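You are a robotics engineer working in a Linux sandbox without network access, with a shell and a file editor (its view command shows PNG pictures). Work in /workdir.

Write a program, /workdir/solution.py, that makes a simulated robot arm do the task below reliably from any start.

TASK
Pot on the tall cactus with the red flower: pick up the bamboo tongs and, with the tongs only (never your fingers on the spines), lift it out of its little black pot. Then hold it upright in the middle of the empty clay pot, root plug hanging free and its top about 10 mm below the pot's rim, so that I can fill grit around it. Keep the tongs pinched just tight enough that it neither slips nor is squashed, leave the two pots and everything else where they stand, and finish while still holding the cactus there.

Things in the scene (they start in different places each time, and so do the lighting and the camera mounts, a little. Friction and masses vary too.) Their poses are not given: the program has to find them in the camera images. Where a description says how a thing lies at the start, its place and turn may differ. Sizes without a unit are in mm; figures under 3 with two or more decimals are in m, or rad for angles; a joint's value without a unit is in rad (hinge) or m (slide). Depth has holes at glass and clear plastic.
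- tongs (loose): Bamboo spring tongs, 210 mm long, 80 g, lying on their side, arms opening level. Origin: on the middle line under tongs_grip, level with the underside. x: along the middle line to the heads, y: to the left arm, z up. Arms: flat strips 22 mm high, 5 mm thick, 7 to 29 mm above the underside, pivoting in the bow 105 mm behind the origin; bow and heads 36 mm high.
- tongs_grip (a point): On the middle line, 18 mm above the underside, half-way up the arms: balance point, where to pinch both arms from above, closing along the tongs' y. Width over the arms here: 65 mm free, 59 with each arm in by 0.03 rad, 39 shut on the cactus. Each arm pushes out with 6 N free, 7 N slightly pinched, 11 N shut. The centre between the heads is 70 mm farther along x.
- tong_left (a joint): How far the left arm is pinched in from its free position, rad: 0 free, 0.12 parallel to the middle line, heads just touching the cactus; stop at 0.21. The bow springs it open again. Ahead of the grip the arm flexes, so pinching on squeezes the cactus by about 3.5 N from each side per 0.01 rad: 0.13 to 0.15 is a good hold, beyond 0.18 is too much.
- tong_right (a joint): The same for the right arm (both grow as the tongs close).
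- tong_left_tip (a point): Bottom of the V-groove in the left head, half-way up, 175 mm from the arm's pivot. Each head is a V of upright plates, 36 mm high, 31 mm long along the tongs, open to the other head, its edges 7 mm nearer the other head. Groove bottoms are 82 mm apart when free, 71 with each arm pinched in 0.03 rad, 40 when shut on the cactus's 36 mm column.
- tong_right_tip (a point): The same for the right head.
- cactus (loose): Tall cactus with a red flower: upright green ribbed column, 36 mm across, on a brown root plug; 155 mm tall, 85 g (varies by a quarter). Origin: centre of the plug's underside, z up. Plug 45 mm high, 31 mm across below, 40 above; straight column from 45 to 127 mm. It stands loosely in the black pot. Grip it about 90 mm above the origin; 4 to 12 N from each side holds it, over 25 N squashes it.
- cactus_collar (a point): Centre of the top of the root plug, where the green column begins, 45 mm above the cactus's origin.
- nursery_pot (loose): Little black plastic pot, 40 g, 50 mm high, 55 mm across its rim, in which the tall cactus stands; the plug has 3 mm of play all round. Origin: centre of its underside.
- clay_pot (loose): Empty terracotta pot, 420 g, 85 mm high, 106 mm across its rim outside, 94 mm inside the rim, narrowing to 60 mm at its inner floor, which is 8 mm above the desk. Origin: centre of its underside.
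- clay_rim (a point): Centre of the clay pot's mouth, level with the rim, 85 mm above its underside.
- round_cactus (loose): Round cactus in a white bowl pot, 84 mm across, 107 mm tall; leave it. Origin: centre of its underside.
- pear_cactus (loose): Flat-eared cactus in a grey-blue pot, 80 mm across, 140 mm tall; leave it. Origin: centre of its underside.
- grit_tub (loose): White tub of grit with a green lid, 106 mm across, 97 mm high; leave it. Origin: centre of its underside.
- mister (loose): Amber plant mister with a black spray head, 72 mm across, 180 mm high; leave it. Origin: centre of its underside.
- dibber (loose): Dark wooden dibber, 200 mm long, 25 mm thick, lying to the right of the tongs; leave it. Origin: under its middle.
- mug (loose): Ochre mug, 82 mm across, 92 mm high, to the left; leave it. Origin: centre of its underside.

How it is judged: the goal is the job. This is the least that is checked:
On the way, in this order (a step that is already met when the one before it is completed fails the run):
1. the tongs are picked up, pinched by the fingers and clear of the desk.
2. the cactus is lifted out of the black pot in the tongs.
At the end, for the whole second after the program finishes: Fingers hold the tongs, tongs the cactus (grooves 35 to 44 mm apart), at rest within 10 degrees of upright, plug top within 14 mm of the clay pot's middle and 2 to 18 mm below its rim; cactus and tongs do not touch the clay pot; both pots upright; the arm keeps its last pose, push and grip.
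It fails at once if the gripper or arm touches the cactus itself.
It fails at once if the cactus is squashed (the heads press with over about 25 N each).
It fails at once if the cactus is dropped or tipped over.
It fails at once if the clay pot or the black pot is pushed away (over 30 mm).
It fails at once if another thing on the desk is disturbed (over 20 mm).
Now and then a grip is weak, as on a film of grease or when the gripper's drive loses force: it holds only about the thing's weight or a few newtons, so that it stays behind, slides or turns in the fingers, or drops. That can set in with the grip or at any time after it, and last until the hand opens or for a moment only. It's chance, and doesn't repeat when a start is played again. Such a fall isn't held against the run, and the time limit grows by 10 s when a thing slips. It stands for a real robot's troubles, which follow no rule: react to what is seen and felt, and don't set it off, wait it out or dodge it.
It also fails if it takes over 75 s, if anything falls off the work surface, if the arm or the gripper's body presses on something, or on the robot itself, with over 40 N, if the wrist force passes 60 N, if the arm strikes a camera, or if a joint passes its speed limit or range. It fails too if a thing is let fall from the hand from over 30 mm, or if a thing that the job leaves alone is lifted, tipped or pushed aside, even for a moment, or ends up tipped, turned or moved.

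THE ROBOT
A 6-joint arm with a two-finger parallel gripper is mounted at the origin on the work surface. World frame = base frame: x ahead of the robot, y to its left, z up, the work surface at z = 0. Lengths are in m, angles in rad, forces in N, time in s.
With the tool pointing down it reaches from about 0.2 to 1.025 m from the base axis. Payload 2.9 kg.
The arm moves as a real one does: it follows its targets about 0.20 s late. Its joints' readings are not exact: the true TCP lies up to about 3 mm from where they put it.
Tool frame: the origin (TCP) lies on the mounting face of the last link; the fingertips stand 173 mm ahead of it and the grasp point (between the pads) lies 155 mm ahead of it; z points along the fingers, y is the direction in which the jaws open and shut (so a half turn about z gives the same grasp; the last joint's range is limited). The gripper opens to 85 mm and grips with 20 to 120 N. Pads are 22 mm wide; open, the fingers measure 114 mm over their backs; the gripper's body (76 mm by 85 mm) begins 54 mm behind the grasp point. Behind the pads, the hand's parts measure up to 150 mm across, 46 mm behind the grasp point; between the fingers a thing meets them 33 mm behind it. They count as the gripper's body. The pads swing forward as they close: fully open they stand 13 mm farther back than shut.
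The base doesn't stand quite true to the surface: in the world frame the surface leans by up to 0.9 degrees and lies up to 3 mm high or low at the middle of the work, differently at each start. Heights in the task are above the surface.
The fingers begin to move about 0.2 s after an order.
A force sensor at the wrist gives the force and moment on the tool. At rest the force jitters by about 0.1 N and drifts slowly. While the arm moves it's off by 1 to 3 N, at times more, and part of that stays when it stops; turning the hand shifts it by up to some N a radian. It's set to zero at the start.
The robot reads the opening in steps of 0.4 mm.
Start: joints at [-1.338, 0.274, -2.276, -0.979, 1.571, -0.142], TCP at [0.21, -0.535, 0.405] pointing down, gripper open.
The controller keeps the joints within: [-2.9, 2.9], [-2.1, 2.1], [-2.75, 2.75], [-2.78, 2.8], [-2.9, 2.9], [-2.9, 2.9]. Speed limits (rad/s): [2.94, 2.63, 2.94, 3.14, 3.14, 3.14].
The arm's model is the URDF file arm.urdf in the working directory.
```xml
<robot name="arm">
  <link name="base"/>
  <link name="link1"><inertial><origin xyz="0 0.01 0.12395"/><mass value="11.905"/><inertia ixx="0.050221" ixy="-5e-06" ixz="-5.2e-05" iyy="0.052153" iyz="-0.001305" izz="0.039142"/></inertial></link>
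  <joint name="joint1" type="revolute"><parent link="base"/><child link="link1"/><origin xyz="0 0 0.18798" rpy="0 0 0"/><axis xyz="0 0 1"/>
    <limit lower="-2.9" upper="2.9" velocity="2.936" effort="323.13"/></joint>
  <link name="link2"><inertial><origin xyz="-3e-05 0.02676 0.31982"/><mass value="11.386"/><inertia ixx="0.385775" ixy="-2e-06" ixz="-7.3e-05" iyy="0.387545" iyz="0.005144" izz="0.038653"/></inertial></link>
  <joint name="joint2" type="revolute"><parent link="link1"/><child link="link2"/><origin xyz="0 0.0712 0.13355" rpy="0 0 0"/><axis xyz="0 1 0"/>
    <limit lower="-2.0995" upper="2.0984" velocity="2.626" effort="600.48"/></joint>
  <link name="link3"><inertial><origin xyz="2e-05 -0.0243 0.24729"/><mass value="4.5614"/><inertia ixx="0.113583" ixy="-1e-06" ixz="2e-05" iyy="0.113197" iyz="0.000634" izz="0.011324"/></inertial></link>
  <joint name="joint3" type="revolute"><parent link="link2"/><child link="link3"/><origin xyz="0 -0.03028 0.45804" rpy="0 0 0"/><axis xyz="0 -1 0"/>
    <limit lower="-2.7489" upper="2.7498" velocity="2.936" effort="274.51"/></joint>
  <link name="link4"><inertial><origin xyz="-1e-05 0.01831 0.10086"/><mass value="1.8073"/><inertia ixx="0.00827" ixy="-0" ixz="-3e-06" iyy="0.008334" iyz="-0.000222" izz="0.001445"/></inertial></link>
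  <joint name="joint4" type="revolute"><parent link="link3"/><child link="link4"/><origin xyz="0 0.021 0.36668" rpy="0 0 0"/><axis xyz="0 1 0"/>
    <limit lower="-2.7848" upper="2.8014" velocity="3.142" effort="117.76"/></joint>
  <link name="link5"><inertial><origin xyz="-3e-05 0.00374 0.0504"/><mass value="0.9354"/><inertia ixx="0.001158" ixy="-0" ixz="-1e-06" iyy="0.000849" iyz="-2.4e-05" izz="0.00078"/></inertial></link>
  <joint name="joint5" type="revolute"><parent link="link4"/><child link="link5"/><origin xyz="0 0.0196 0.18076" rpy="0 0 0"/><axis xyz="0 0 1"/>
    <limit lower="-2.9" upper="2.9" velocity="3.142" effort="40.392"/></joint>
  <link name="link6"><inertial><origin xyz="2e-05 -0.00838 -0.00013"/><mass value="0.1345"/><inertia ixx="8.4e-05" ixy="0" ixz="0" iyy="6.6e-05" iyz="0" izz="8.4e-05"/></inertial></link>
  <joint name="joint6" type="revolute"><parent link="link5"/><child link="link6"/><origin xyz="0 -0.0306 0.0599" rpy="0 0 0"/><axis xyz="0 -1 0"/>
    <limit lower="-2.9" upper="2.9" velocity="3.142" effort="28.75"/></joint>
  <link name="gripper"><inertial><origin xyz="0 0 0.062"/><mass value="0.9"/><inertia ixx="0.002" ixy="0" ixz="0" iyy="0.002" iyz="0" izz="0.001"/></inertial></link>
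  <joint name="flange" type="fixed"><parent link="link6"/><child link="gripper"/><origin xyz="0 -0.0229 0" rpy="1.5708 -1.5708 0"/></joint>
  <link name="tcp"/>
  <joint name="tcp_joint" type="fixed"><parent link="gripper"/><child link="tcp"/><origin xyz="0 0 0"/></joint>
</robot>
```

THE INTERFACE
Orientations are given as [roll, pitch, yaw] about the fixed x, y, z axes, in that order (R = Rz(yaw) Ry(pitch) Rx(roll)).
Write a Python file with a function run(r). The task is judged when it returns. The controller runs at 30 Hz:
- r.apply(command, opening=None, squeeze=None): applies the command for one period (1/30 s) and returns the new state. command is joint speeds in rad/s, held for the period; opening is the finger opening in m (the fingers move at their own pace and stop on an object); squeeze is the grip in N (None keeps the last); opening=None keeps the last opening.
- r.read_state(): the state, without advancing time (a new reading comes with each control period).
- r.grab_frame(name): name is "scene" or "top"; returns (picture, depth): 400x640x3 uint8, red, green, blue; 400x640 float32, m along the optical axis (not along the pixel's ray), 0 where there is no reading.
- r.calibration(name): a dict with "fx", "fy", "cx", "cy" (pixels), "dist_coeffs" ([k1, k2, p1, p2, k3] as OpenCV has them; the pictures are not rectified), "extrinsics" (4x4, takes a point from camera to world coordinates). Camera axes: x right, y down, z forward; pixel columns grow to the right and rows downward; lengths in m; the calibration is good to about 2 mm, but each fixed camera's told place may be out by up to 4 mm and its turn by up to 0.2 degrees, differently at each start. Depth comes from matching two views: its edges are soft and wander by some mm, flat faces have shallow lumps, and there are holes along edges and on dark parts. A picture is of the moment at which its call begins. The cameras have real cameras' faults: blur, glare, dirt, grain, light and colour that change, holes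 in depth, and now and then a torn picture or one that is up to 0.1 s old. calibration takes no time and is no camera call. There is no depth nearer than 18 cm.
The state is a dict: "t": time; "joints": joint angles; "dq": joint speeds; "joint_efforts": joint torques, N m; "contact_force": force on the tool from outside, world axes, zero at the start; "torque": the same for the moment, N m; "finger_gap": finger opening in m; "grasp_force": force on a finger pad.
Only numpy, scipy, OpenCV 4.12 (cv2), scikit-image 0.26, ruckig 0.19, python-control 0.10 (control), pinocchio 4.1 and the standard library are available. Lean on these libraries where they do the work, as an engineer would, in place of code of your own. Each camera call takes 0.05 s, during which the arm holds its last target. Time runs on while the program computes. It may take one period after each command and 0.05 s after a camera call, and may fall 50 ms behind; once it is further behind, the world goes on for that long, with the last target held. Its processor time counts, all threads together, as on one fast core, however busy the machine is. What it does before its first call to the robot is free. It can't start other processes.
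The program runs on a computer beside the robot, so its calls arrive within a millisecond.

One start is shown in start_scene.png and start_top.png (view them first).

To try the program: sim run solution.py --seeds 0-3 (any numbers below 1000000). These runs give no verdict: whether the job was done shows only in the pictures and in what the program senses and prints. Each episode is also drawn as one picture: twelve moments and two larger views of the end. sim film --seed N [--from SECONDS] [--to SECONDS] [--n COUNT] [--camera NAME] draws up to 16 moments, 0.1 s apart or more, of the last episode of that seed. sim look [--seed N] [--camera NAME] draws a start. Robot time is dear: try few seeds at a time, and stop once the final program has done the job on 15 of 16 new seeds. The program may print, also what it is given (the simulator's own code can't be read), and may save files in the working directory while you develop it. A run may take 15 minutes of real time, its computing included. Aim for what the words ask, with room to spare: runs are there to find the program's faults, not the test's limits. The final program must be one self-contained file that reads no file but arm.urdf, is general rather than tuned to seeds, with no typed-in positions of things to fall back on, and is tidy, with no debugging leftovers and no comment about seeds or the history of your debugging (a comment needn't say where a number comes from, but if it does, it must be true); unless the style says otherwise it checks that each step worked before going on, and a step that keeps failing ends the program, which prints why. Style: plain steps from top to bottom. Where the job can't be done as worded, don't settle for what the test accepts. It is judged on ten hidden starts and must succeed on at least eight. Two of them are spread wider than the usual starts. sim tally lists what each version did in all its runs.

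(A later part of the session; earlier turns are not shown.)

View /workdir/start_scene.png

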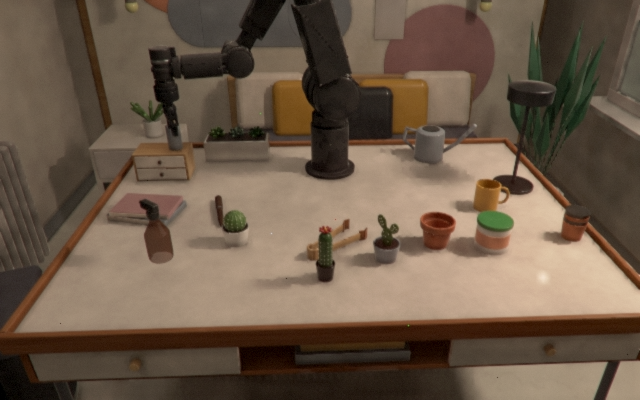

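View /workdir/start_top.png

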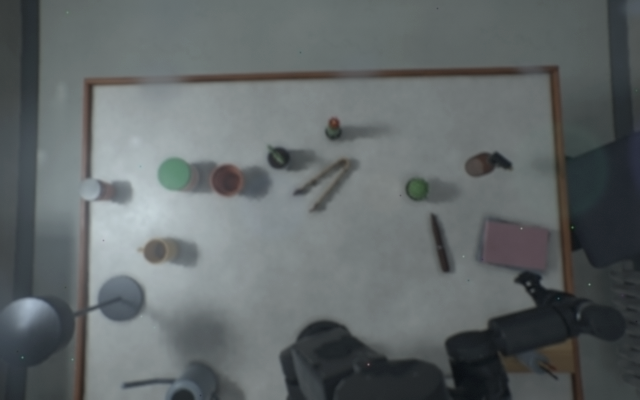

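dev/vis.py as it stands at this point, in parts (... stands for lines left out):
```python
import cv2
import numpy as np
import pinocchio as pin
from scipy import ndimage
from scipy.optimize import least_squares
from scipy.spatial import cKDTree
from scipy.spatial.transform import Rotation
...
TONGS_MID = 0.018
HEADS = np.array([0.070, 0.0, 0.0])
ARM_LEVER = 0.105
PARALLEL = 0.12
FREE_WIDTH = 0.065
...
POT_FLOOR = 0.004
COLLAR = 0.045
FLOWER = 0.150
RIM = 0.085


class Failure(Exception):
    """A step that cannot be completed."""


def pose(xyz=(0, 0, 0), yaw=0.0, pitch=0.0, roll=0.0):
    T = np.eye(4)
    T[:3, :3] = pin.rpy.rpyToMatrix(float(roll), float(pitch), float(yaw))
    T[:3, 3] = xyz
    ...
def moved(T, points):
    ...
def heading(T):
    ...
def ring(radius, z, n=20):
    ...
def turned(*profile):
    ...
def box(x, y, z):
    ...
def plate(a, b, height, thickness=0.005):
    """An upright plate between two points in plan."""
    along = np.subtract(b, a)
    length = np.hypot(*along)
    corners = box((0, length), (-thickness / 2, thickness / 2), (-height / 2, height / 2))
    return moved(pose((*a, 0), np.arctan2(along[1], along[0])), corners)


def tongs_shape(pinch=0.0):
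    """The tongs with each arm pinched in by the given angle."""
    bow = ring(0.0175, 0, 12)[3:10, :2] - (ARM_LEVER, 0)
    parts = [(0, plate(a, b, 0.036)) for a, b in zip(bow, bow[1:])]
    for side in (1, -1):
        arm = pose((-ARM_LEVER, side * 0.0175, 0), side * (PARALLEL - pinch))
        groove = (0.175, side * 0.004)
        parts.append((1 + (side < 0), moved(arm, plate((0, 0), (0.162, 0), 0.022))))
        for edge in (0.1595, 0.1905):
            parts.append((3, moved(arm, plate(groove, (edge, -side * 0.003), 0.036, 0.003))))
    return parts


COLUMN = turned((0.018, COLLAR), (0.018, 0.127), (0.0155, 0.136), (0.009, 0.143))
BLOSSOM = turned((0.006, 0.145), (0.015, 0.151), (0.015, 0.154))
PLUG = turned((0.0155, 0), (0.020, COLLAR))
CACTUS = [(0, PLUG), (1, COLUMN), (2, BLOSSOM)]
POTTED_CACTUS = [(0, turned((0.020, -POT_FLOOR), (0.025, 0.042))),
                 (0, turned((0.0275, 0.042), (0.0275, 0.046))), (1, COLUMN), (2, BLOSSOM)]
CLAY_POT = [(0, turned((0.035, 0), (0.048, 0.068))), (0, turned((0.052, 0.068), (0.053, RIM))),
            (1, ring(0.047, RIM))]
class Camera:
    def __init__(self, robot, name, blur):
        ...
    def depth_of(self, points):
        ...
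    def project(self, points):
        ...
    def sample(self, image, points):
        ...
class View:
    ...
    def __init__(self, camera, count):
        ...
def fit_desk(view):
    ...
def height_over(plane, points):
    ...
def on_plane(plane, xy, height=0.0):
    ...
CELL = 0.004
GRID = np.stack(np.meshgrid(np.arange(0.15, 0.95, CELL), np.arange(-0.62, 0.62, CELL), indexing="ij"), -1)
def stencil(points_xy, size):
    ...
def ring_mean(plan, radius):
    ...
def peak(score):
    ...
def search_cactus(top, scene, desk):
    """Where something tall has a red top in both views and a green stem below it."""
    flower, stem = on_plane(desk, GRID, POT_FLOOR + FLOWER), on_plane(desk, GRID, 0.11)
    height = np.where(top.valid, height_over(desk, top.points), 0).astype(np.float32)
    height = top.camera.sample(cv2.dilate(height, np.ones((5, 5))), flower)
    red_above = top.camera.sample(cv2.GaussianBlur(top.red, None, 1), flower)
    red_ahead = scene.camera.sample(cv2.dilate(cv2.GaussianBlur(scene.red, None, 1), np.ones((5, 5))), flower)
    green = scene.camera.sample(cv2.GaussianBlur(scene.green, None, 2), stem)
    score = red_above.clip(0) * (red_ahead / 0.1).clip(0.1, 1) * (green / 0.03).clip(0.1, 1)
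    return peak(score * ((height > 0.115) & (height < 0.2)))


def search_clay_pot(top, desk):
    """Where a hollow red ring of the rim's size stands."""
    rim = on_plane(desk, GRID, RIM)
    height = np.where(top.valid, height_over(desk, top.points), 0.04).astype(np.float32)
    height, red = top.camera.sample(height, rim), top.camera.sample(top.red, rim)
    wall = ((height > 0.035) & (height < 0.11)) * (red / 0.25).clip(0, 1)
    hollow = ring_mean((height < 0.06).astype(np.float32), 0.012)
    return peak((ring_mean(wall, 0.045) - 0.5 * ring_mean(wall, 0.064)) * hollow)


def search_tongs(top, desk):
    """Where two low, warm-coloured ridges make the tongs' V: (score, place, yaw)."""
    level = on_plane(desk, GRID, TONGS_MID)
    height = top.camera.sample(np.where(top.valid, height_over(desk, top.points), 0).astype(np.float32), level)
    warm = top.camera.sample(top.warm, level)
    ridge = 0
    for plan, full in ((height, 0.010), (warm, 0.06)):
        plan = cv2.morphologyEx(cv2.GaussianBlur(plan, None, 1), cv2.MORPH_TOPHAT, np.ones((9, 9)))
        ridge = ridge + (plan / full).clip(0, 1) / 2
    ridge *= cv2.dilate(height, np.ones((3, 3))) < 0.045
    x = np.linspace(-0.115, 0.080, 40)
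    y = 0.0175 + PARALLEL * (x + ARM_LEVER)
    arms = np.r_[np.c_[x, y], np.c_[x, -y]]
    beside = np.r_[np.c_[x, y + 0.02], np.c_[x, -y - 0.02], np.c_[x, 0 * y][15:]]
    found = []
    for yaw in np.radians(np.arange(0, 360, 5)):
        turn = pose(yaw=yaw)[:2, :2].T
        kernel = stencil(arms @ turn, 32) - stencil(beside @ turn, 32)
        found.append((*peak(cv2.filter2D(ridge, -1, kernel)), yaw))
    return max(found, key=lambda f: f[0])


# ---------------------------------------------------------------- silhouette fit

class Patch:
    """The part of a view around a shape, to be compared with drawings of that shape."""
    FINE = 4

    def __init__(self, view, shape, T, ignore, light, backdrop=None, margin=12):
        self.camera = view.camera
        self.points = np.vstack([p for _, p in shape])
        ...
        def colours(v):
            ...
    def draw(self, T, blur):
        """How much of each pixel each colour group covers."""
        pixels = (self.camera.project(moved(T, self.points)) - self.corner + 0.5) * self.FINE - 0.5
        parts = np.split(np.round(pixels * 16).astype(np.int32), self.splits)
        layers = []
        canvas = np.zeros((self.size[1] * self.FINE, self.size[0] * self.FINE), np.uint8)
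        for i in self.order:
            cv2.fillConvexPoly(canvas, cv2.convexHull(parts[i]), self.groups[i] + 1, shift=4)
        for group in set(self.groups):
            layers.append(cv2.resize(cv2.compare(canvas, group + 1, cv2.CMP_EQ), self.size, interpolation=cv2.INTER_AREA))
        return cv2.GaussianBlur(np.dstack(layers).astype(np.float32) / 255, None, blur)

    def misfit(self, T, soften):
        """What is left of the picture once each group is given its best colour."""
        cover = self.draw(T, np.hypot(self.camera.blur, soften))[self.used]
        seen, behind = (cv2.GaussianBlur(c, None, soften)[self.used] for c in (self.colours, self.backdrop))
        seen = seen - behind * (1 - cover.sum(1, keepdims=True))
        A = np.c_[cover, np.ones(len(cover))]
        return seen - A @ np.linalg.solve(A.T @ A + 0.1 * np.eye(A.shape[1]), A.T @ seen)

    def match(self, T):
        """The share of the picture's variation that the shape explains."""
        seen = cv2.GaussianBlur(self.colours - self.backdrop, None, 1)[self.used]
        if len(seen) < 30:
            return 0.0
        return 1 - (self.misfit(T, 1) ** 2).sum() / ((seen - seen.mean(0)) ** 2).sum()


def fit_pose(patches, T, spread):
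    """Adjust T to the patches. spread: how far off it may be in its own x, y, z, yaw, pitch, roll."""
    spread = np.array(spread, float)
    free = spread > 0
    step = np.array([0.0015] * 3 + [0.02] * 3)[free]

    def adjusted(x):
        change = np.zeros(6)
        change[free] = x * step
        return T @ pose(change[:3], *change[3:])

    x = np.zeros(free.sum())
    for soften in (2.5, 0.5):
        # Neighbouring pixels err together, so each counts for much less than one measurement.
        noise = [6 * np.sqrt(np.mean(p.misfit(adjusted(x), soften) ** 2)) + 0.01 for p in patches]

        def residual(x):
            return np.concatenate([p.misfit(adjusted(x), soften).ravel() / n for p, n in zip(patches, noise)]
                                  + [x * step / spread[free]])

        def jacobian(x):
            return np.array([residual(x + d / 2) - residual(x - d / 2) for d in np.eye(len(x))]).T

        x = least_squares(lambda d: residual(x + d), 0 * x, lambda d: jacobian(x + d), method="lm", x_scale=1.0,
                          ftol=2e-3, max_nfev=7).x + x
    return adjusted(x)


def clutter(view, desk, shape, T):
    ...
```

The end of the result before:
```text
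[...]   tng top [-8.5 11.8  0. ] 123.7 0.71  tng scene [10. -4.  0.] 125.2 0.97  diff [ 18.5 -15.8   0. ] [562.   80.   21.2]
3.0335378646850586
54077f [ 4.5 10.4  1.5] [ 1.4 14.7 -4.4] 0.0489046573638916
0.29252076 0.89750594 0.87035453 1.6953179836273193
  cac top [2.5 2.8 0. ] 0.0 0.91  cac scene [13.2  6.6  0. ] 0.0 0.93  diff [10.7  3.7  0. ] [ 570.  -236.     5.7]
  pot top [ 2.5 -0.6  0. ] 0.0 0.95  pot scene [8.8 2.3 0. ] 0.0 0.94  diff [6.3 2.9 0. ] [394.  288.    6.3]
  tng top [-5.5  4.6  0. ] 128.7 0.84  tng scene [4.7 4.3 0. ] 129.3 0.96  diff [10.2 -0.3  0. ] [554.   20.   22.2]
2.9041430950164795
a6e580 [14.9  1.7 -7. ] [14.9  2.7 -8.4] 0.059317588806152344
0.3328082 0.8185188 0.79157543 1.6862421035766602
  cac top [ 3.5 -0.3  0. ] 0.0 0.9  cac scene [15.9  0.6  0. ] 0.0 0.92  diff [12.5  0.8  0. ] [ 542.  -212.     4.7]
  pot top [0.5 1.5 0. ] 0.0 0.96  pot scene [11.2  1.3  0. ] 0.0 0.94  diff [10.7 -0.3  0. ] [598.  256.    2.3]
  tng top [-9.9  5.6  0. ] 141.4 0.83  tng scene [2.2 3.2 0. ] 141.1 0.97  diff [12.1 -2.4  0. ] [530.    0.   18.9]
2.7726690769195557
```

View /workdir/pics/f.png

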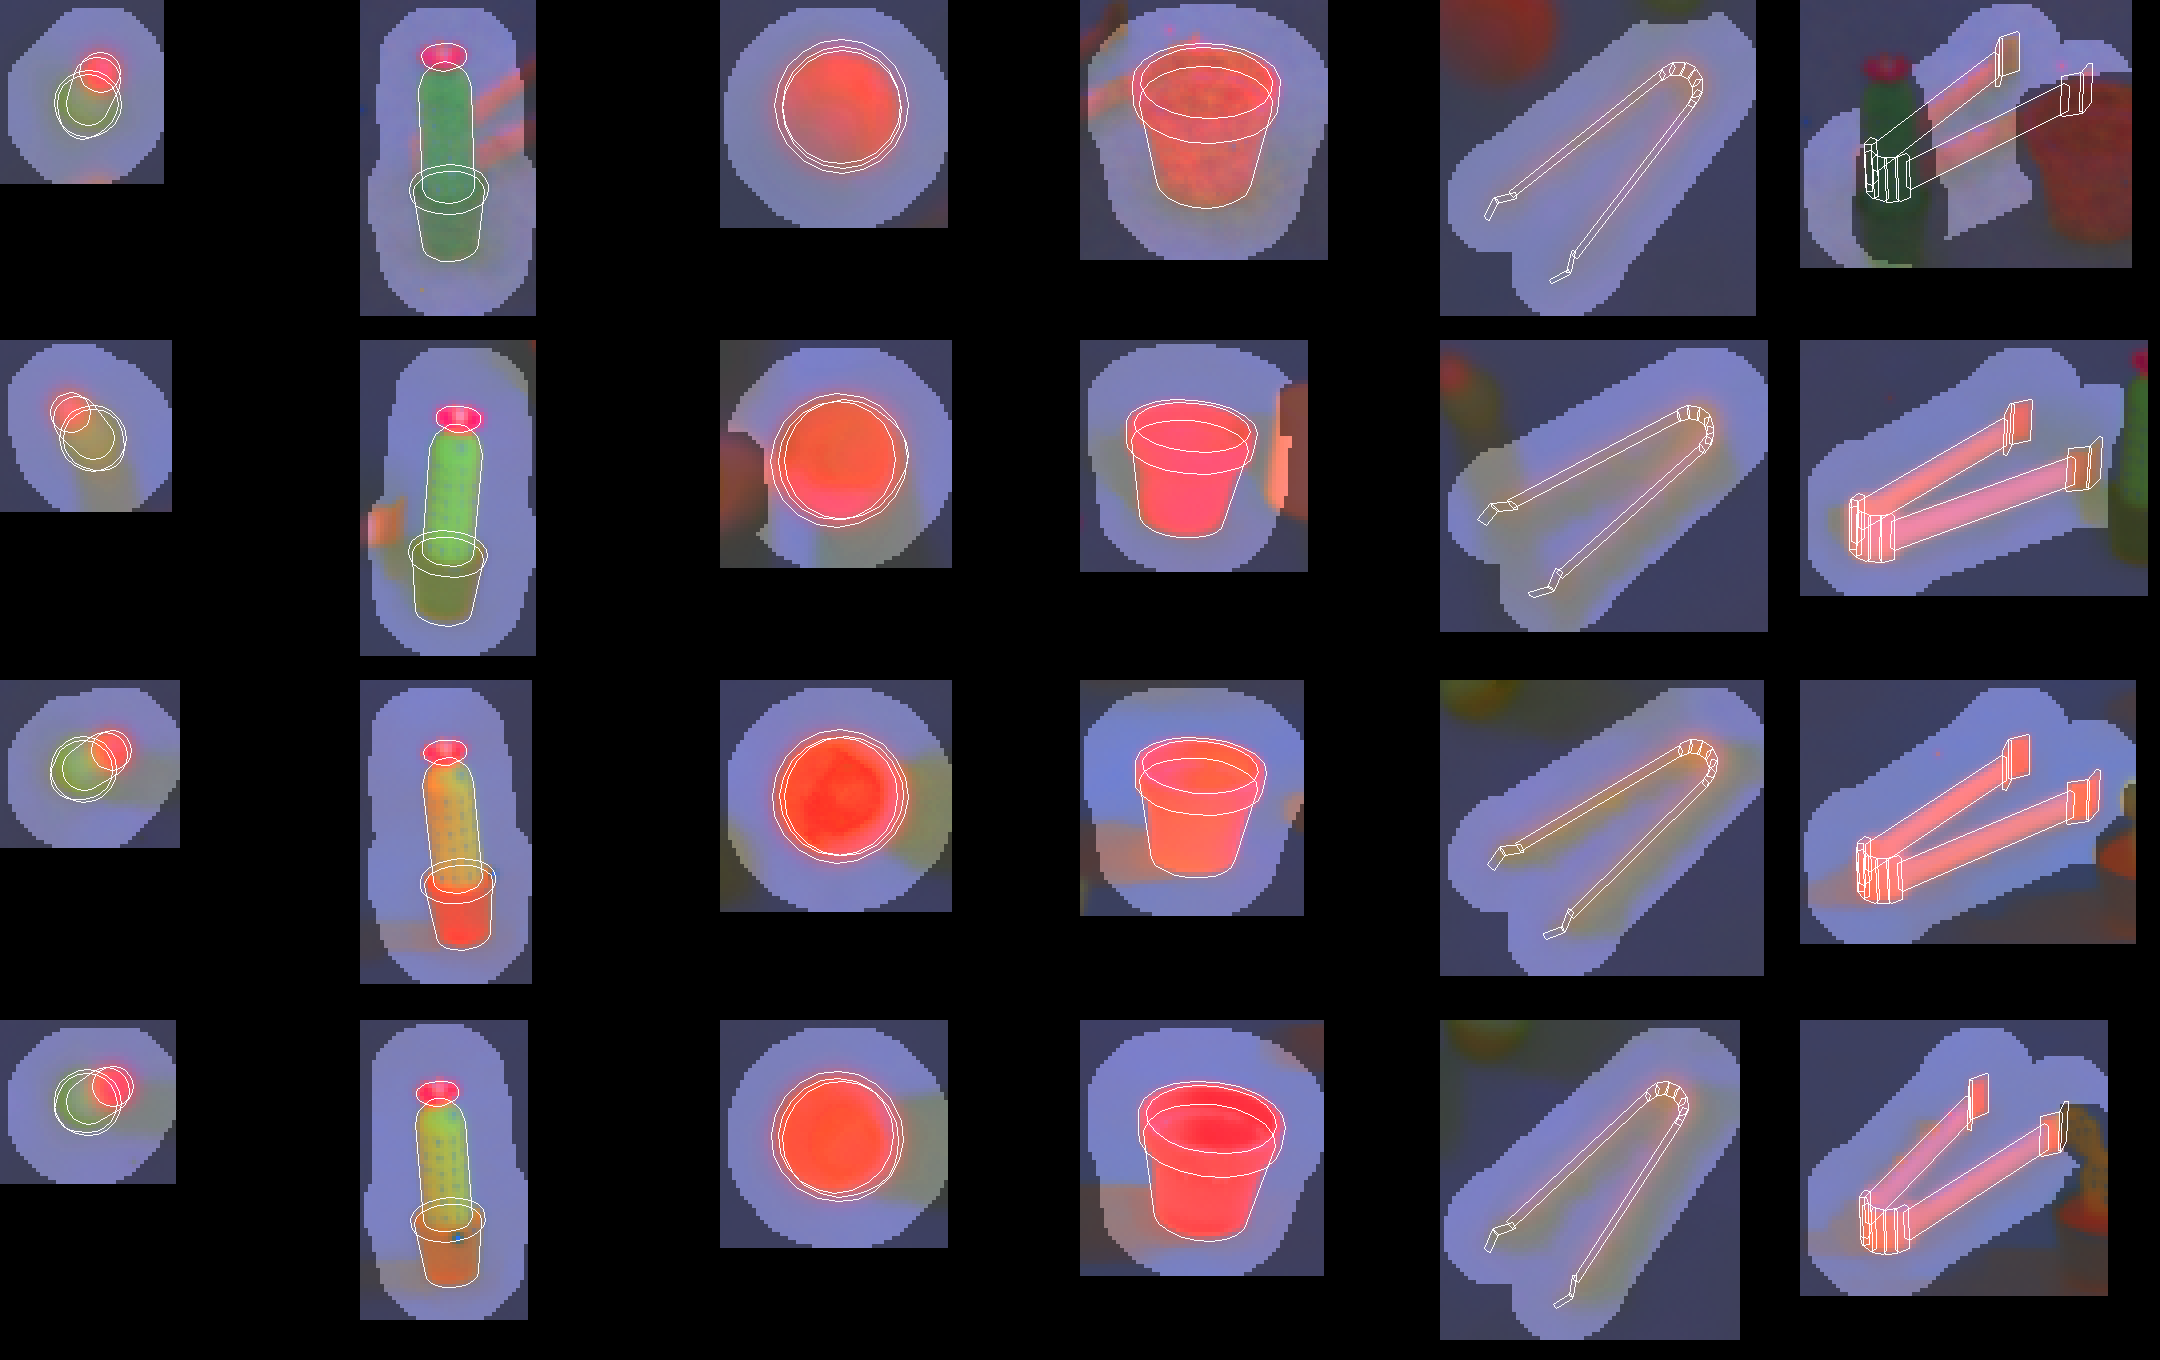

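```bash
cd /workdir; cat > solution.py <<'E'
"""Pot on the tall cactus: lift it with the tongs and hold it in the middle of the clay pot."""
import cv2
import numpy as np
import pinocchio as pin
from scipy import ndimage
from scipy.optimize import least_squares
from scipy.spatial import cKDTree

cv2.setNumThreads(1)

RATE = 30

# Tongs, in a frame at tongs_grip.
TONGS_MID = 0.018
HEADS = np.array([0.070, 0.0, 0.0])
ARM_LEVER = 0.105
PARALLEL = 0.12
FREE_WIDTH = 0.065

# Cactus and pots.
POT_FLOOR = 0.004
COLLAR = 0.045
FLOWER = 0.150
RIM = 0.085

# Grips.
HAND_OVER_TONGS = 0.002
CARRY_GAP = 0.058
CACTUS_GRIP = 0.092
HOVER = 0.195


class Failure(Exception):
    """A step that cannot be completed."""


def pose(xyz=(0, 0, 0), yaw=0.0, pitch=0.0, roll=0.0):
    T = np.eye(4)
    T[:3, :3] = pin.rpy.rpyToMatrix(float(roll), float(pitch), float(yaw))
    T[:3, 3] = xyz
    return T


def moved(T, points):
    return np.asarray(points) @ T[:3, :3].T + T[:3, 3]


def heading(T):
    return np.arctan2(T[1, 0], T[0, 0])


def lean(T):
    return np.arccos(min(T[2, 2], 1.0))


def wrapped(angle):
    return (angle + np.pi) % (2 * np.pi) - np.pi


# ---------------------------------------------------------------- shapes
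# A shape is a list of (colour group, corner points of a convex part).

def ring(radius, z, n=20):
    a = np.linspace(0, 2 * np.pi, n, endpoint=False)
    return np.c_[radius * np.cos(a), radius * np.sin(a), np.full(n, z)]


def turned(*profile):
    return np.vstack([ring(radius, z) for radius, z in profile])


def box(x, y, z):
    return np.array([[a, b, c] for a in x for b in y for c in z], float)


def plate(a, b, height, thickness=0.005):
    """An upright plate between two points in plan."""
    along = np.subtract(b, a)
    corners = box((0, np.hypot(*along)), (-thickness / 2, thickness / 2), (-height / 2, height / 2))
    return moved(pose((*a, 0), np.arctan2(along[1], along[0])), corners)


def tongs_shape(pinch=0.0):
    """The tongs with each arm pinched in by the given angle."""
    bow = ring(0.0175, 0, 12)[3:10, :2] - (ARM_LEVER, 0)
    parts = [(0, plate(a, b, 0.036)) for a, b in zip(bow, bow[1:])]
    for side in (1, -1):
        arm = pose((-ARM_LEVER, side * 0.0175, 0), side * (PARALLEL - pinch))
        parts.append((1 + (side < 0), moved(arm, plate((0, 0), (0.162, 0), 0.022))))
        for edge in (0.1595, 0.1905):
            parts.append((3, moved(arm, plate((0.175, side * 0.004), (edge, -side * 0.003), 0.036, 0.003))))
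    return parts


COLUMN = turned((0.018, COLLAR), (0.018, 0.127), (0.0155, 0.136), (0.009, 0.143))
BLOSSOM = turned((0.006, 0.145), (0.015, 0.151), (0.015, 0.154))
PLUG = turned((0.0155, 0), (0.020, COLLAR))
CACTUS = [(0, PLUG), (1, COLUMN), (2, BLOSSOM)]
POTTED_CACTUS = [(0, turned((0.020, -POT_FLOOR), (0.025, 0.042))),
                 (0, turned((0.0275, 0.042), (0.0275, 0.046))), (1, COLUMN), (2, BLOSSOM)]
CLAY_POT = [(0, turned((0.035, 0), (0.048, 0.068))), (0, turned((0.052, 0.068), (0.053, RIM))),
            (1, ring(0.047, RIM))]


# ---------------------------------------------------------------- cameras

class Camera:
    def __init__(self, robot, name, blur):
        c = robot.calibration(name)
        self.robot, self.name, self.blur = robot, name, blur
        self.K = np.array([[c["fx"], 0, c["cx"]], [0, c["fy"], c["cy"]], [0, 0, 1]])
        self.distortion = np.array(c["dist_coeffs"], float)
        self.T = np.array(c["extrinsics"], float)
        pixels = np.dstack(np.meshgrid(np.arange(640.0), np.arange(400.0))).reshape(-1, 1, 2)
        rays = cv2.undistortPoints(pixels, self.K, self.distortion).reshape(400, 640, 2)
        self.rays = np.dstack([rays, np.ones((400, 640))]).astype(np.float32)

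    def depth_of(self, points):
        return (points - self.T[:3, 3]) @ self.T[:3, 2]

    def project(self, points):
        p = (points - self.T[:3, 3]) @ self.T[:3, :3]
        xy = p[..., :2] / p[..., 2:]
        r2 = (xy ** 2).sum(-1, keepdims=True)
        k1, k2, _, _, k3 = self.distortion
        return xy * (1 + r2 * (k1 + r2 * (k2 + r2 * k3))) * self.K.diagonal()[:2] + self.K[:2, 2]

    def sample(self, image, plan, z):
        """The image's values where a plan grid at height z is seen."""
        pixels = self.project(np.dstack([plan, np.full(plan.shape[:2], z)]))
        return cv2.remap(image, pixels.astype(np.float32), None, cv2.INTER_LINEAR)


class View:
    """A few frames of one camera, merged: depth, and colour relative to the desk's."""

    def __init__(self, camera, count):
        frames = [camera.robot.grab_frame(camera.name) for _ in range(count)]
        pictures = np.array([f[0] for f in frames])
        depths = np.array([f[1] for f in frames])
        # Leaving out each pixel's extremes removes a torn or stale frame.
        picture = (pictures.sum(0, np.float32) - pictures.max(0) - pictures.min(0)) / (count - 2)
        readings = (depths > 0).sum(0, np.float32)
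        self.camera = camera
        self.valid = readings >= count / 3
        self.depth = np.where(self.valid, depths.sum(0) / np.maximum(readings, 1), 0)

        weight = (self.valid & (np.abs(self.height()) < 0.02))[::8, ::8].astype(np.float32) + 1e-4
        desk = cv2.GaussianBlur(picture[::8, ::8] * weight[..., None], None, 4)
        desk /= cv2.GaussianBlur(weight, None, 4)[..., None]
        red, green, blue = cv2.split(picture / (cv2.resize(desk, (640, 400)) + 1))
        self.light = (red + green + blue) / 3
        self.warm = (red - blue) / (self.light + 0.5)
        self.green = (green - (red + blue) / 2) / (self.light + 0.5)
        self.red = (red - green) / (self.light + 0.5)

    def height(self):
        """Each pixel's z, 0 where there is no reading."""
        row = self.camera.T[2].astype(np.float32)
        return ((self.camera.rays @ row[:3]) * self.depth + row[3]) * self.valid

    def points(self, mask):
        return moved(self.camera.T, self.camera.rays[mask] * self.depth[mask][:, None])


WORK_CENTRE = np.array([0.55, 0.0, 0.0])


def fit_desk(view):
    """The desk's slopes along x and y and its height at the middle of the work."""
    p = view.points(view.valid & (np.abs(view.height()) < 0.025))[::7]
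    p = p[(np.hypot(p[:, 0], p[:, 1]) < 0.85) & (p[:, 0] > 0.2)] - WORK_CENTRE
    A, keep = np.c_[p[:, :2], np.ones(len(p))], np.ones(len(p), bool)
    for limit in (0.010, 0.007, 0.005, 0.005):
        plane = np.linalg.lstsq(A[keep], p[keep, 2], rcond=None)[0]
        keep = np.abs(A @ plane - p[:, 2]) < limit
    return plane


def levelling(plane):
    """The transform that makes such a plane z = 0."""
    return pose(WORK_CENTRE, pitch=plane[0], roll=-plane[1]) @ pose(-WORK_CENTRE - (0, 0, plane[2]))


# ---------------------------------------------------------------- coarse search

CELL = 0.004
PLAN = np.dstack(np.meshgrid(np.arange(0.15, 0.95, CELL), np.arange(-0.62, 0.62, CELL), indexing="ij"))


def mean_around(plan, offsets):
    """For each cell of a plan map, the map's mean over the given offsets from it."""
    cells = np.round(offsets[:, :2] / CELL).astype(int)
    pad = np.abs(cells).max()
    padded, (rows, columns) = np.pad(plan.astype(np.float32), pad), plan.shape
    total = np.zeros(plan.shape, np.float32)
    for i, j in cells + pad:
        total += padded[i:i + rows, j:j + columns]
    return total / len(cells)


def peak(score):
    index = np.unravel_index(np.argmax(score), score.shape)
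    return score[index], PLAN[index]


def search_cactus(top, scene):
    """Where something tall has a red top in both views and a green stem below it."""
    z = POT_FLOOR + FLOWER
    height = top.camera.sample(cv2.dilate(top.height(), np.ones((5, 5))), PLAN, z)
    red_above = top.camera.sample(cv2.GaussianBlur(top.red, None, 1), PLAN, z)
    red_ahead = scene.camera.sample(cv2.dilate(cv2.GaussianBlur(scene.red, None, 1), np.ones((5, 5))), PLAN, z)
    green = scene.camera.sample(cv2.GaussianBlur(scene.green, None, 2), PLAN, 0.11)
    score = red_above.clip(0) * (red_ahead / 0.1).clip(0.1, 1) * (green / 0.03).clip(0.1, 1)
    score, xy = peak(score * ((height > 0.115) & (height < 0.2)))
    if score < 0.03:
        raise Failure("no upright cactus with a red flower is to be seen")
    return pose((*xy, POT_FLOOR))


def search_clay_pot(top):
    """Where a hollow red ring of the rim's size stands."""
    height = top.camera.sample(np.where(top.valid, top.height(), 0.04), PLAN, RIM)
    wall = ((height > 0.035) & (height < 0.11)) * (top.camera.sample(top.red, PLAN, RIM) / 0.25).clip(0, 1)
    hollow = mean_around(height < 0.06, ring(0.012, 0))
    score, xy = peak((mean_around(wall, ring(0.045, 0, 40)) - mean_around(wall, ring(0.064, 0, 40)) / 2) * hollow)
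    if score < 0.2:
        raise Failure("the clay pot is not to be seen")
    return pose((*xy, 0))


def search_tongs(top):
    """Where two low, warm-coloured ridges make the tongs' V."""
    height = top.camera.sample(top.height(), PLAN, TONGS_MID)
    warm = top.camera.sample(top.warm, PLAN, TONGS_MID)
    ridge = 0
    for plan, full in ((height, 0.014), (warm, 0.08)):
        plan = cv2.morphologyEx(cv2.GaussianBlur(plan, None, 1), cv2.MORPH_TOPHAT, np.ones((9, 9)))
        ridge = ridge + (plan / full).clip(0, 1) / 2
    ridge *= cv2.dilate(height, np.ones((3, 3))) < 0.045
    x = np.linspace(-0.110, 0.080, 14)
    y = 0.0175 + PARALLEL * (x + ARM_LEVER)
    arms = np.r_[np.c_[x, y], np.c_[x, -y], [[-0.122, 0]] * 3]
    beside = np.r_[np.c_[x, y + 0.02], np.c_[x, -y - 0.02], np.c_[x, 0 * y][5:], [[-0.14, 0]] * 3]
    found = []
    for yaw in np.radians(np.arange(0, 360, 4)):
        turn = pose(yaw=yaw)[:2, :2].T
        found.append((*peak(mean_around(ridge, arms @ turn) - mean_around(ridge, beside @ turn)), yaw))
    score, xy, yaw = max(found, key=lambda f: f[0])
    if score < 0.35:
        raise Failure("the tongs are not to be seen lying on the desk")
    return pose((*xy, TONGS_MID), yaw)


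# ---------------------------------------------------------------- silhouette fit

class Patch:
    """The part of a view around a shape, to be compared with drawings of that shape."""
    FINE = 4

    def __init__(self, view, shape, T, ignore, light, backdrop=None, margin=12):
        self.camera = view.camera
        self.points = np.vstack([p for _, p in shape])
        self.splits = np.cumsum([len(p) for _, p in shape])[:-1]
        self.groups = [g for g, _ in shape]
        world = moved(T, self.points)
        pixels = self.camera.project(world)
        self.corner = np.clip(pixels.min(0).astype(int) - margin, 0, (630, 390))
        end = np.clip(pixels.max(0).astype(int) + margin, self.corner + 8, (640, 400))
        self.size = tuple(end - self.corner)
        self.window = window = np.s_[self.corner[1]:end[1], self.corner[0]:end[0]]
        self.order = np.argsort([-self.camera.depth_of(p.mean(0)) for p in np.split(world, self.splits)])
        near = ndimage.distance_transform_edt(self.draw(T, 0.5).sum(-1) < 0.3) < margin
        self.used = near & ~ignore[window]
        self.across = (np.argwhere(self.used) - np.argwhere(near).mean(0)) / 30

        def colours(v):
            return np.dstack([v.warm[window], v.green[window], light * (v.light[window] - 1)])
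        self.colours = colours(view)
        self.backdrop = np.zeros_like(self.colours)
        if backdrop:
            self.backdrop = colours(backdrop[0]) * backdrop[1][window][..., None]

    def draw(self, T, blur):
        """How much of each pixel each colour group covers."""
        pixels = (self.camera.project(moved(T, self.points)) - self.corner + 0.5) * self.FINE - 0.5
        parts = np.split(np.round(pixels * 16).astype(np.int32), self.splits)
        canvas = np.zeros((self.size[1] * self.FINE, self.size[0] * self.FINE), np.uint8)
        for i in self.order:
            cv2.fillConvexPoly(canvas, cv2.convexHull(parts[i]), self.groups[i] + 1, shift=4)
        layers = [cv2.resize((canvas == group + 1).view(np.uint8) * 255, self.size, interpolation=cv2.INTER_AREA)
                  for group in set(self.groups)]
        return cv2.GaussianBlur(np.dstack(layers).astype(np.float32) / 255, None, blur)

    def misfit(self, T, soften):
        """What is left of the picture once each group is given its best colour."""
        cover = self.draw(T, np.hypot(self.camera.blur, soften))[self.used]
        whole = cover.sum(1, keepdims=True)
        seen, behind = (cv2.GaussianBlur(c, None, soften)[self.used] for c in (self.colours, self.backdrop))
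        seen = seen - behind * (1 - whole)
        A = np.c_[cover, whole * self.across, np.ones(len(cover))]
        return seen - A @ np.linalg.solve(A.T @ A + 0.1 * np.eye(A.shape[1]), A.T @ seen)

    def match(self, T):
        """The share of the picture's variation that the shape explains."""
        seen = cv2.GaussianBlur(self.colours - self.backdrop, None, 1)[self.used]
        if len(seen) < 30:
            return 0.0
        return 1 - (self.misfit(T, 1) ** 2).sum() / ((seen - seen.mean(0)) ** 2).sum()


def fit_pose(patches, T, spread):
    """Adjust T to the patches. spread: how far off it may be in its own x, y, z, yaw, pitch, roll."""
    patches = [p for p in patches if p.used.sum() >= 30]
    spread = np.array(spread, float)
    free = spread > 0
    step = np.array([0.0015] * 3 + [0.02] * 3)[free]

    def adjusted(x):
        change = np.zeros(6)
        change[free] = x * step
        return T @ pose(change[:3], *change[3:])

    x = np.zeros(free.sum())
    for soften in (2.5, 0.5):
        # Neighbouring pixels err together, so each counts for much less than one measurement.
        noise = [6 * np.sqrt(np.mean(p.misfit(adjusted(x), soften) ** 2)) + 0.01 for p in patches]

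        def residual(x):
            return np.concatenate([p.misfit(adjusted(x), soften).ravel() / n for p, n in zip(patches, noise)]
                                  + [x * step / spread[free]])

        def jacobian(x):
            return np.array([residual(x + d / 2) - residual(x - d / 2) for d in np.eye(len(x))]).T

        x = x + least_squares(lambda d: residual(x + d), 0 * x, lambda d: jacobian(x + d), method="lm",
                              x_scale=1.0, ftol=5e-3, max_nfev=6).x
    return adjusted(x)


def standing(view, but=None, reach=0.035):
    """Pixels that show things standing on the desk, except within reach of the plan points `but`."""
    mask = view.height() > 0.035
    if but is not None:
        mask[mask] = cKDTree(but[:, :2]).query(view.points(mask)[:, :2], distance_upper_bound=reach)[0] > reach
    mask = cv2.morphologyEx(mask.astype(np.uint8), cv2.MORPH_OPEN, np.ones((3, 3)))
    return cv2.dilate(mask, np.ones((7, 7))) > 0


def resting_patch(view, shape, T, light):
    own = moved(T, np.vstack([np.linspace(p.mean(0), p, 3).reshape(-1, 3) for _, p in shape]))
    return Patch(view, shape, T, standing(view, own), light)


# ---------------------------------------------------------------- the scene

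class Scene:
    """Where things are, in a frame whose plane z = 0 is the desk."""

    def __init__(self, robot):
        self.cameras = [Camera(robot, "top", 1.7), Camera(robot, "scene", 0.8)]
        self.views = top, side = [View(camera, 7) for camera in self.cameras]

        planes = [fit_desk(view) for view in self.views]
        for camera, plane in zip(self.cameras, planes):
            camera.T = levelling(plane) @ camera.T
        # The cameras know the desk's slope well, but its height no better than the robot's mounting does.
        self.base = levelling(np.mean(planes, 0) * (1, 1, 0.3))

        things = [(POTTED_CACTUS, search_cactus(top, side), 0.3, (0.02, 0.02, 0, 0, 0, 0)),
                  (CLAY_POT, search_clay_pot(top), 0.2, (0.02, 0.02, 0, 0, 0, 0)),
                  (tongs_shape(), search_tongs(top), 0.05, (0.02, 0.02, 0, 0.2, 0, 0))]
        apart = []
        for shape, T, light, spread in things:
            above, ahead = (fit_pose([resting_patch(v, shape, T, light)], T, spread) for v in self.views)
            apart.append(ahead[:3, 3] - above[:3, 3])
        print("apart", np.array(apart) * 1000)
        apart, share = np.median(apart, 0), np.array([0.3, 0.4, 0])
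        top.camera.T[:3, 3] += share * apart
        side.camera.T[:3, 3] -= (1 - share) * apart
        self.cactus, self.pot, self.tongs = (
            fit_pose([resting_patch(v, shape, T, light) for v in self.views], T, spread)
            for shape, T, light, spread in things)
        self.obstacles = self.find_obstacles(top)

    @staticmethod
    def find_obstacles(top):
        """Points on all that stands on the desk. A dark hole in the depth counts as a tall thing."""
        solid = top.points(top.height() > 0.03)
        holes = cv2.morphologyEx((~top.valid & (top.light < 0.75)).astype(np.uint8), cv2.MORPH_OPEN, np.ones((7, 7)))
        eye, rays = top.camera.T[:3, 3], top.camera.rays[holes > 0] @ top.camera.T[:3, :3].T
        unseen = [eye + rays * (z - eye[2]) / rays[:, 2:] for z in (0.06, 0.10, 0.14)]
        points = np.vstack([solid] + unseen)
        return points[(points[:, 0] > 0.25) & (points[:, 2] < 0.25) & (np.abs(points[:, 1]) < 0.7)]

    def held(self, arm, shape, T, spread, light=0.05):
        """Find a shape near the hand, starting from T: (pose, match in each camera)."""
        patches = []
        for first in self.views:
            camera, depth = first.camera, first.camera.depth_of(T[:3, 3])
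            things = standing(first)
            ignore = (standing(first) & first.valid & (first.depth < depth + 0.02)).astype(np.uint8)
            for part in arm.hulls():
                if camera.depth_of(part).min() < depth:
                    cv2.fillConvexPoly(ignore, cv2.convexHull(camera.project(part).astype(np.int32)), 1)
            ignore = cv2.dilate(ignore, np.ones((3, 3))) > 0
            patches.append(Patch(View(camera, 4), shape, T, ignore, light, (first, things)))
        T = fit_pose(patches, T, spread)
        return T, [p.match(T) for p in patches]


# ---------------------------------------------------------------- the arm

def pads_back(gap):
    """How far behind their shut position the pads stand."""
    return 0.013 * (gap / 0.085) ** 2.5


class Arm:
    """Moves the hand: a frame at the grasp point with z up and y across the jaws."""

    def __init__(self, robot, model):
        self.robot, self.model, self.data = robot, model, model.createData()
        self.tcp = model.getFrameId("tcp")
        self.base = np.eye(4)
        self.tool = pose((0, 0, 0.155), roll=np.pi)
        self.state = robot.read_state()
        self.q = np.array(self.state["joints"], float)
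        self.opening, self.squeeze = 0.085, 35.0

    def forward(self, q):
        pin.framesForwardKinematics(self.model, self.data, q)
        return self.base @ self.data.oMf[self.tcp].homogeneous @ self.tool

    def hand(self):
        return self.forward(np.array(self.state["joints"], float))

    def inverse(self, T, q):
        goal = pin.SE3(np.linalg.inv(self.base) @ T @ np.linalg.inv(self.tool))
        for _ in range(30):
            J = pin.computeFrameJacobian(self.model, self.data, q, self.tcp)
            error = pin.log6(pin.updateFramePlacement(self.model, self.data, self.tcp).actInv(goal)).vector
            if np.abs(error).max() < 1e-6:
                if np.all(np.abs(q) < self.model.upperPositionLimit - 0.03):
                    return q
                break
            q = q + np.linalg.solve(J, error)
        raise Failure("the hand cannot reach the place it is needed at")

    def wrist(self, xyz, yaw):
        """The last joint's angle, nearly, with the hand upright at that place and heading."""
        now = self.forward(self.q)
        swing = np.arctan2(xyz[1], xyz[0]) - np.arctan2(now[1, 3], now[0, 3])
        return wrapped(self.q[5] + swing - (yaw - heading(now)))

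    def hulls(self):
        """Convex outlines of the fingers, the hand and the forearm."""
        T, half = self.hand(), self.state["finger_gap"] / 2
        parts = [box((-0.012, 0.012), (side * half, side * (half + 0.014)), (-0.016, 0.03)) for side in (1, -1)]
        parts += [box((-0.02, 0.02), (-0.07, 0.07), (0.03, 0.09)), turned((0.043, 0.054), (0.048, 0.26))]
        ball = turned((0.035, -0.045), (0.055, 0), (0.035, 0.045))
        joints = [moved(self.base, self.data.oMi[i].translation) for i in (3, 4, 5, 6)]
        return [moved(T, p) for p in parts] + [np.r_[a + ball, b + ball] for a, b in zip(joints, joints[1:])]

    def step(self, q=None):
        q = self.q if q is None else q
        self.state = self.robot.apply((q - self.q) * RATE, self.opening, self.squeeze)
        self.q = q

    def wait(self, seconds):
        for _ in range(round(seconds * RATE)):
            self.step()

    def move(self, xyz, yaw=None, speed=0.35, settle=0.35):
        """Take the upright hand along a straight line."""
        start = self.forward(self.q)
        shift, turn = np.asarray(xyz) - start[:3, 3], 0.0
        if yaw is not None:
            swing = np.arctan2(xyz[1], xyz[0]) - np.arctan2(start[1, 3], start[0, 3])
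            turn = swing - (self.wrist(xyz, yaw) - self.q[5])
        _, pitch, roll = pin.rpy.matrixToRpy(start[:3, :3])[::-1]
        distance = np.linalg.norm(shift)
        duration = max(1.875 * distance / speed, np.sqrt(5.8 * distance / 1.2), 1.875 * abs(turn) / 1.7,
                       np.sqrt(5.8 * abs(turn) / 5), 0.3)
        for t in np.linspace(0, 1, int(duration * RATE) + 2)[1:]:
            s = t ** 3 * (10 - 15 * t + 6 * t * t)
            T = pose(start[:3, 3] + s * shift, heading(start) + s * turn, (1 - s) * pitch, (1 - s) * roll)
            self.step(self.inverse(T, self.q))
        self.wait(settle)

    def shift(self, by, **how):
        self.move(self.forward(self.q)[:3, 3] + by, **how)

    def jaws(self, opening, speed):
        """Move the fingers at an even pace."""
        for self.opening in np.linspace(self.opening, opening, int(abs(opening - self.opening) / speed * RATE) + 2)[1:]:
            self.step()


# ---------------------------------------------------------------- planning

# Plan outlines (x range, y half width) and undersides of the tongs, the fingers and the hand above them.
OUTLINES = [((-0.125, 0.086), 0.040, -0.020), ((-0.015, 0.015), 0.050, -0.018), ((-0.040, 0.040), 0.075, 0.030)]


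def clearance(points, T):
    """The least distance from points to the hand and tongs as they come down to T."""
    p = moved(np.linalg.inv(T), points)
    least = 1.0
    for (back, front), half, under in OUTLINES:
        outside = np.c_[np.maximum(back - p[:, 0], p[:, 0] - front), np.abs(p[:, 1]) - half, under - p[:, 2]]
        least = min(least, np.linalg.norm(outside.clip(0), axis=1).min(initial=1.0))
    return least


def choose_heading(scene, heads, own_radius):
    """The tongs' heading with their heads at that point: clear of the neighbours, and in the cameras' sight."""
    distance = np.linalg.norm(scene.obstacles[:, :2] - heads[:2], axis=1)
    neighbours = scene.obstacles[(distance > own_radius) & (distance < 0.3)]
    inward = np.clip((scene.cameras[0].T[:2, 3] - heads[:2]) / 0.3, -1, 1)
    options = []
    for yaw in np.radians(np.arange(-180, 180, 5)):
        room = clearance(neighbours, pose(heads, yaw) @ pose(-HEADS))
        sight = abs(np.sin(yaw)) + 2 * min(np.cos(yaw), 0.2) + 0.5 * inward[1] * np.sin(yaw)
        options.append((150 * min(room, 0.035) + sight, room, yaw))
    _, room, yaw = max(options)
    if room < 0.008:
        raise Failure("there is no room for the tongs between the things on the desk")
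    return yaw


def pinch_of(gap):
    return min((FREE_WIDTH - gap + 0.002) / (2 * ARM_LEVER), PARALLEL)


def run(r):
    np.set_printoptions(precision=1, suppress=True)
    arm = Arm(r, pin.buildModelFromUrdf("arm.urdf"))
    scene = Scene(r)
    arm.base = scene.base
    grip = scene.cactus[:3, 3] + (0, 0, CACTUS_GRIP)
    hold = scene.pot[:3, 3] + (0, 0, RIM - 0.010 - COLLAR + CACTUS_GRIP)
    yaw_c, yaw_p = choose_heading(scene, grip, 0.04), choose_heading(scene, hold, 0.065)
    stations = [(scene.tongs[:3, 3], heading(scene.tongs)), (grip, yaw_c), (hold, yaw_p)]
    if max(abs(arm.wrist(p, y + np.pi)) for p, y in stations) < max(abs(arm.wrist(p, y)) for p, y in stations):
        arm.tool = arm.tool @ pose(yaw=np.pi)
    print([(p * 1000, round(np.degrees(y)), round(arm.wrist(p, y), 2)) for p, y in stations], r.read_state()["t"])

    at = moved(scene.tongs, (-0.002, 0, HAND_OVER_TONGS))
    arm.move((*at[:2], 0.22), heading(scene.tongs), speed=0.6, settle=0)
    arm.move(at + (0, 0, 0.025), settle=0)
    arm.move(at, speed=0.03)
    arm.jaws(CARRY_GAP, 0.03)
    arm.wait(0.5)
    print("held", arm.state)
    in_hand = pose((0.002, 0, -HAND_OVER_TONGS - 0.003))
    arm.move((*at[:2], HOVER), settle=0)
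    arm.move(moved(pose((*grip[:2], HOVER), yaw_c), -HEADS - in_hand[:3, 3]), yaw_c, settle=0.5)
    for _ in range(2):
        T, match = scene.held(arm, tongs_shape(pinch_of(arm.state["finger_gap"])), arm.hand() @ in_hand, (0.01, 0.01, 0.003, 0.01, 0.05, 0))
        rel = np.linalg.inv(arm.hand()) @ T
        print("tongs", rel[:3, 3] * 1000, np.degrees(pin.rpy.matrixToRpy(rel[:3, :3])), np.array(match) * 100, (arm.q - arm.state["joints"]) * 1000)
    error = grip + (0, 0, 0.004) - moved(T, HEADS)
    print("error", error * 1000)
    arm.shift(error * (1, 1, 0), settle=0)
    arm.shift(error * (0, 0, 1), speed=0.12)
    for c in scene.cameras:
        View(c, 4)
    arm.jaws(0.044, 0.02)
    while arm.state["grasp_force"] < 22 and arm.opening > 0.030:
        arm.jaws(arm.opening - 0.0002, 0.004)
    arm.wait(0.5)
    print("pinched", arm.opening, arm.state)
    for c in scene.cameras:
        View(c, 4)
    arm.shift((0, 0, 0.015), speed=0.04)
    for c in scene.cameras:
        View(c, 4)
    arm.shift((0, 0, 0.14), speed=0.15)
    for c in scene.cameras:
        View(c, 4)
    z = arm.hand()[2, 3]
    off = np.linalg.inv(arm.hand()) @ pose(grip + (0, 0, 0.155))
    arm.move(moved(pose((*hold[:2], z), yaw_p), -off[:3, 3] * (1, 1, 0)), yaw_p, speed=0.25)
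    for c in scene.cameras:
        View(c, 4)
    arm.shift((0, 0, hold[2] - grip[2] - 0.155), speed=0.12, settle=0.5)
    for c in scene.cameras:
        View(c, 4)
    print("end", arm.state)
E
cat > dev/log.py <<'E'
import sys, pickle, hashlib, numpy as np, importlib.util, traceback
spec=importlib.util.spec_from_file_location('solution','/workdir/solution.py');S=importlib.util.module_from_spec(spec);spec.loader.exec_module(S)
class L:
    def __init__(s,r):s.r=r;s.frames=[];s.states=[];s.cal={n:r.calibration(n) for n in('scene','top')}
    def calibration(s,n):return s.cal[n]
    def read_state(s):return s.r.read_state()
    def apply(s,c,opening=None,squeeze=None):
        st=s.r.apply(c,opening,squeeze);s.states.append((st,np.array(c),opening));return st
    def grab_frame(s,n):
        st=s.r.read_state();f=s.r.grab_frame(n);s.frames.append((n,st,f));return f
def run(r):
    l=L(r)
    try:S.run(l)
    except Exception:print(traceback.format_exc())
    finally:
        h=hashlib.md5(np.array(l.cal['top']['extrinsics']).tobytes()).hexdigest()[:6];print('log',h)
        pickle.dump(dict(cal=l.cal,frames=l.frames,states=l.states),open(f'data/run_{h}.pkl','wb'))
E
time sim run dev/log.py --seeds 0-1
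```

```text
seed 0: ran (2.54 s, 0.54 s of it while the program computed)
  peaks (forces smoothed over 0.04 s; joint_speed as a share of its limit): {'wrist_N': 0.02, 'joint_speed': 0.0}
  printed:
    apart [[ 3.  -1.5  0. ]
     [ 3.3 -4.9  0. ]
     [ 1.9 -2.7  0. ]]
    [(array([522.1, -55.3,  18. ]), 135, np.float64(0.54)), (array([ 675.1, -121.1,   96. ]), 75, np.float64(1.51)), (array([636.,  25., 122.]), -75, np.float64(-1.94))] 1.2417
    Traceback (most recent call last):
      File "/workdir/dev/log.py", line 13, in run
        try:S.run(l)
            ~~~~~^^^
      File "/workdir/solution.py", line 550, in run
        arm.move((*at[:2], 0.22), heading(scene.tongs), speed=0.6, settle=0)
        ~~~~~~~~^^^^^^^^^^^^^^^^^^^^^^^^^^^^^^^^^^^^^^^^^^^^^^^^^^^^^^^^^^^^
      File "/workdir/solution.py", line 488, in move
        self.step(self.inverse(T, self.q))
                  ~~~~~~~~~~~~^^^^^^^^^^^
      File "/workdir/solution.py", line 448, in inverse
        raise Failure("the hand cannot reach the place it is needed at")
    solution.Failure: the hand cannot reach the place it is needed at
    
    log 3c7118
seed 1: ran (2.89 s, 0.89 s of it while the program computed)
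  peaks (forces smoothed over 0.04 s; joint_speed as a share of its limit): {'wrist_N': 0.03, 'joint_speed': 0.0}
  printed:
    apart [[ 20.9  -8.6   0. ]
     [ 16.4  -9.2   0. ]
     [ 18.2 -14.7   0. ]]
    [(array([559.4,  82.2,  18. ]), 125, np.float64(-2.17)), (array([641.9, 182.7,  96. ]), -70, np.float64(1.36)), (array([369. , 361.3, 122. ]), 75, np.float64(-0.67))] 1.5917
    Traceback (most recent call last):
      File "/workdir/dev/log.py", line 13, in run
        try:S.run(l)
            ~~~~~^^^
      File "/workdir/solution.py", line 550, in run
        arm.move((*at[:2], 0.22), heading(scene.tongs), speed=0.6, settle=0)
        ~~~~~~~~^^^^^^^^^^^^^^^^^^^^^^^^^^^^^^^^^^^^^^^^^^^^^^^^^^^^^^^^^^^^
      File "/workdir/solution.py", line 488, in move
        self.step(self.inverse(T, self.q))
                  ~~~~~~~~~~~~^^^^^^^^^^^
      File "/workdir/solution.py", line 448, in inverse
        raise Failure("the hand cannot reach the place it is needed at")
    solution.Failure: the hand cannot reach the place it is needed at
    
    log ffddc0
2 run

real	0m18.319s
user	0m0.029s
sys	0m0.015s
```

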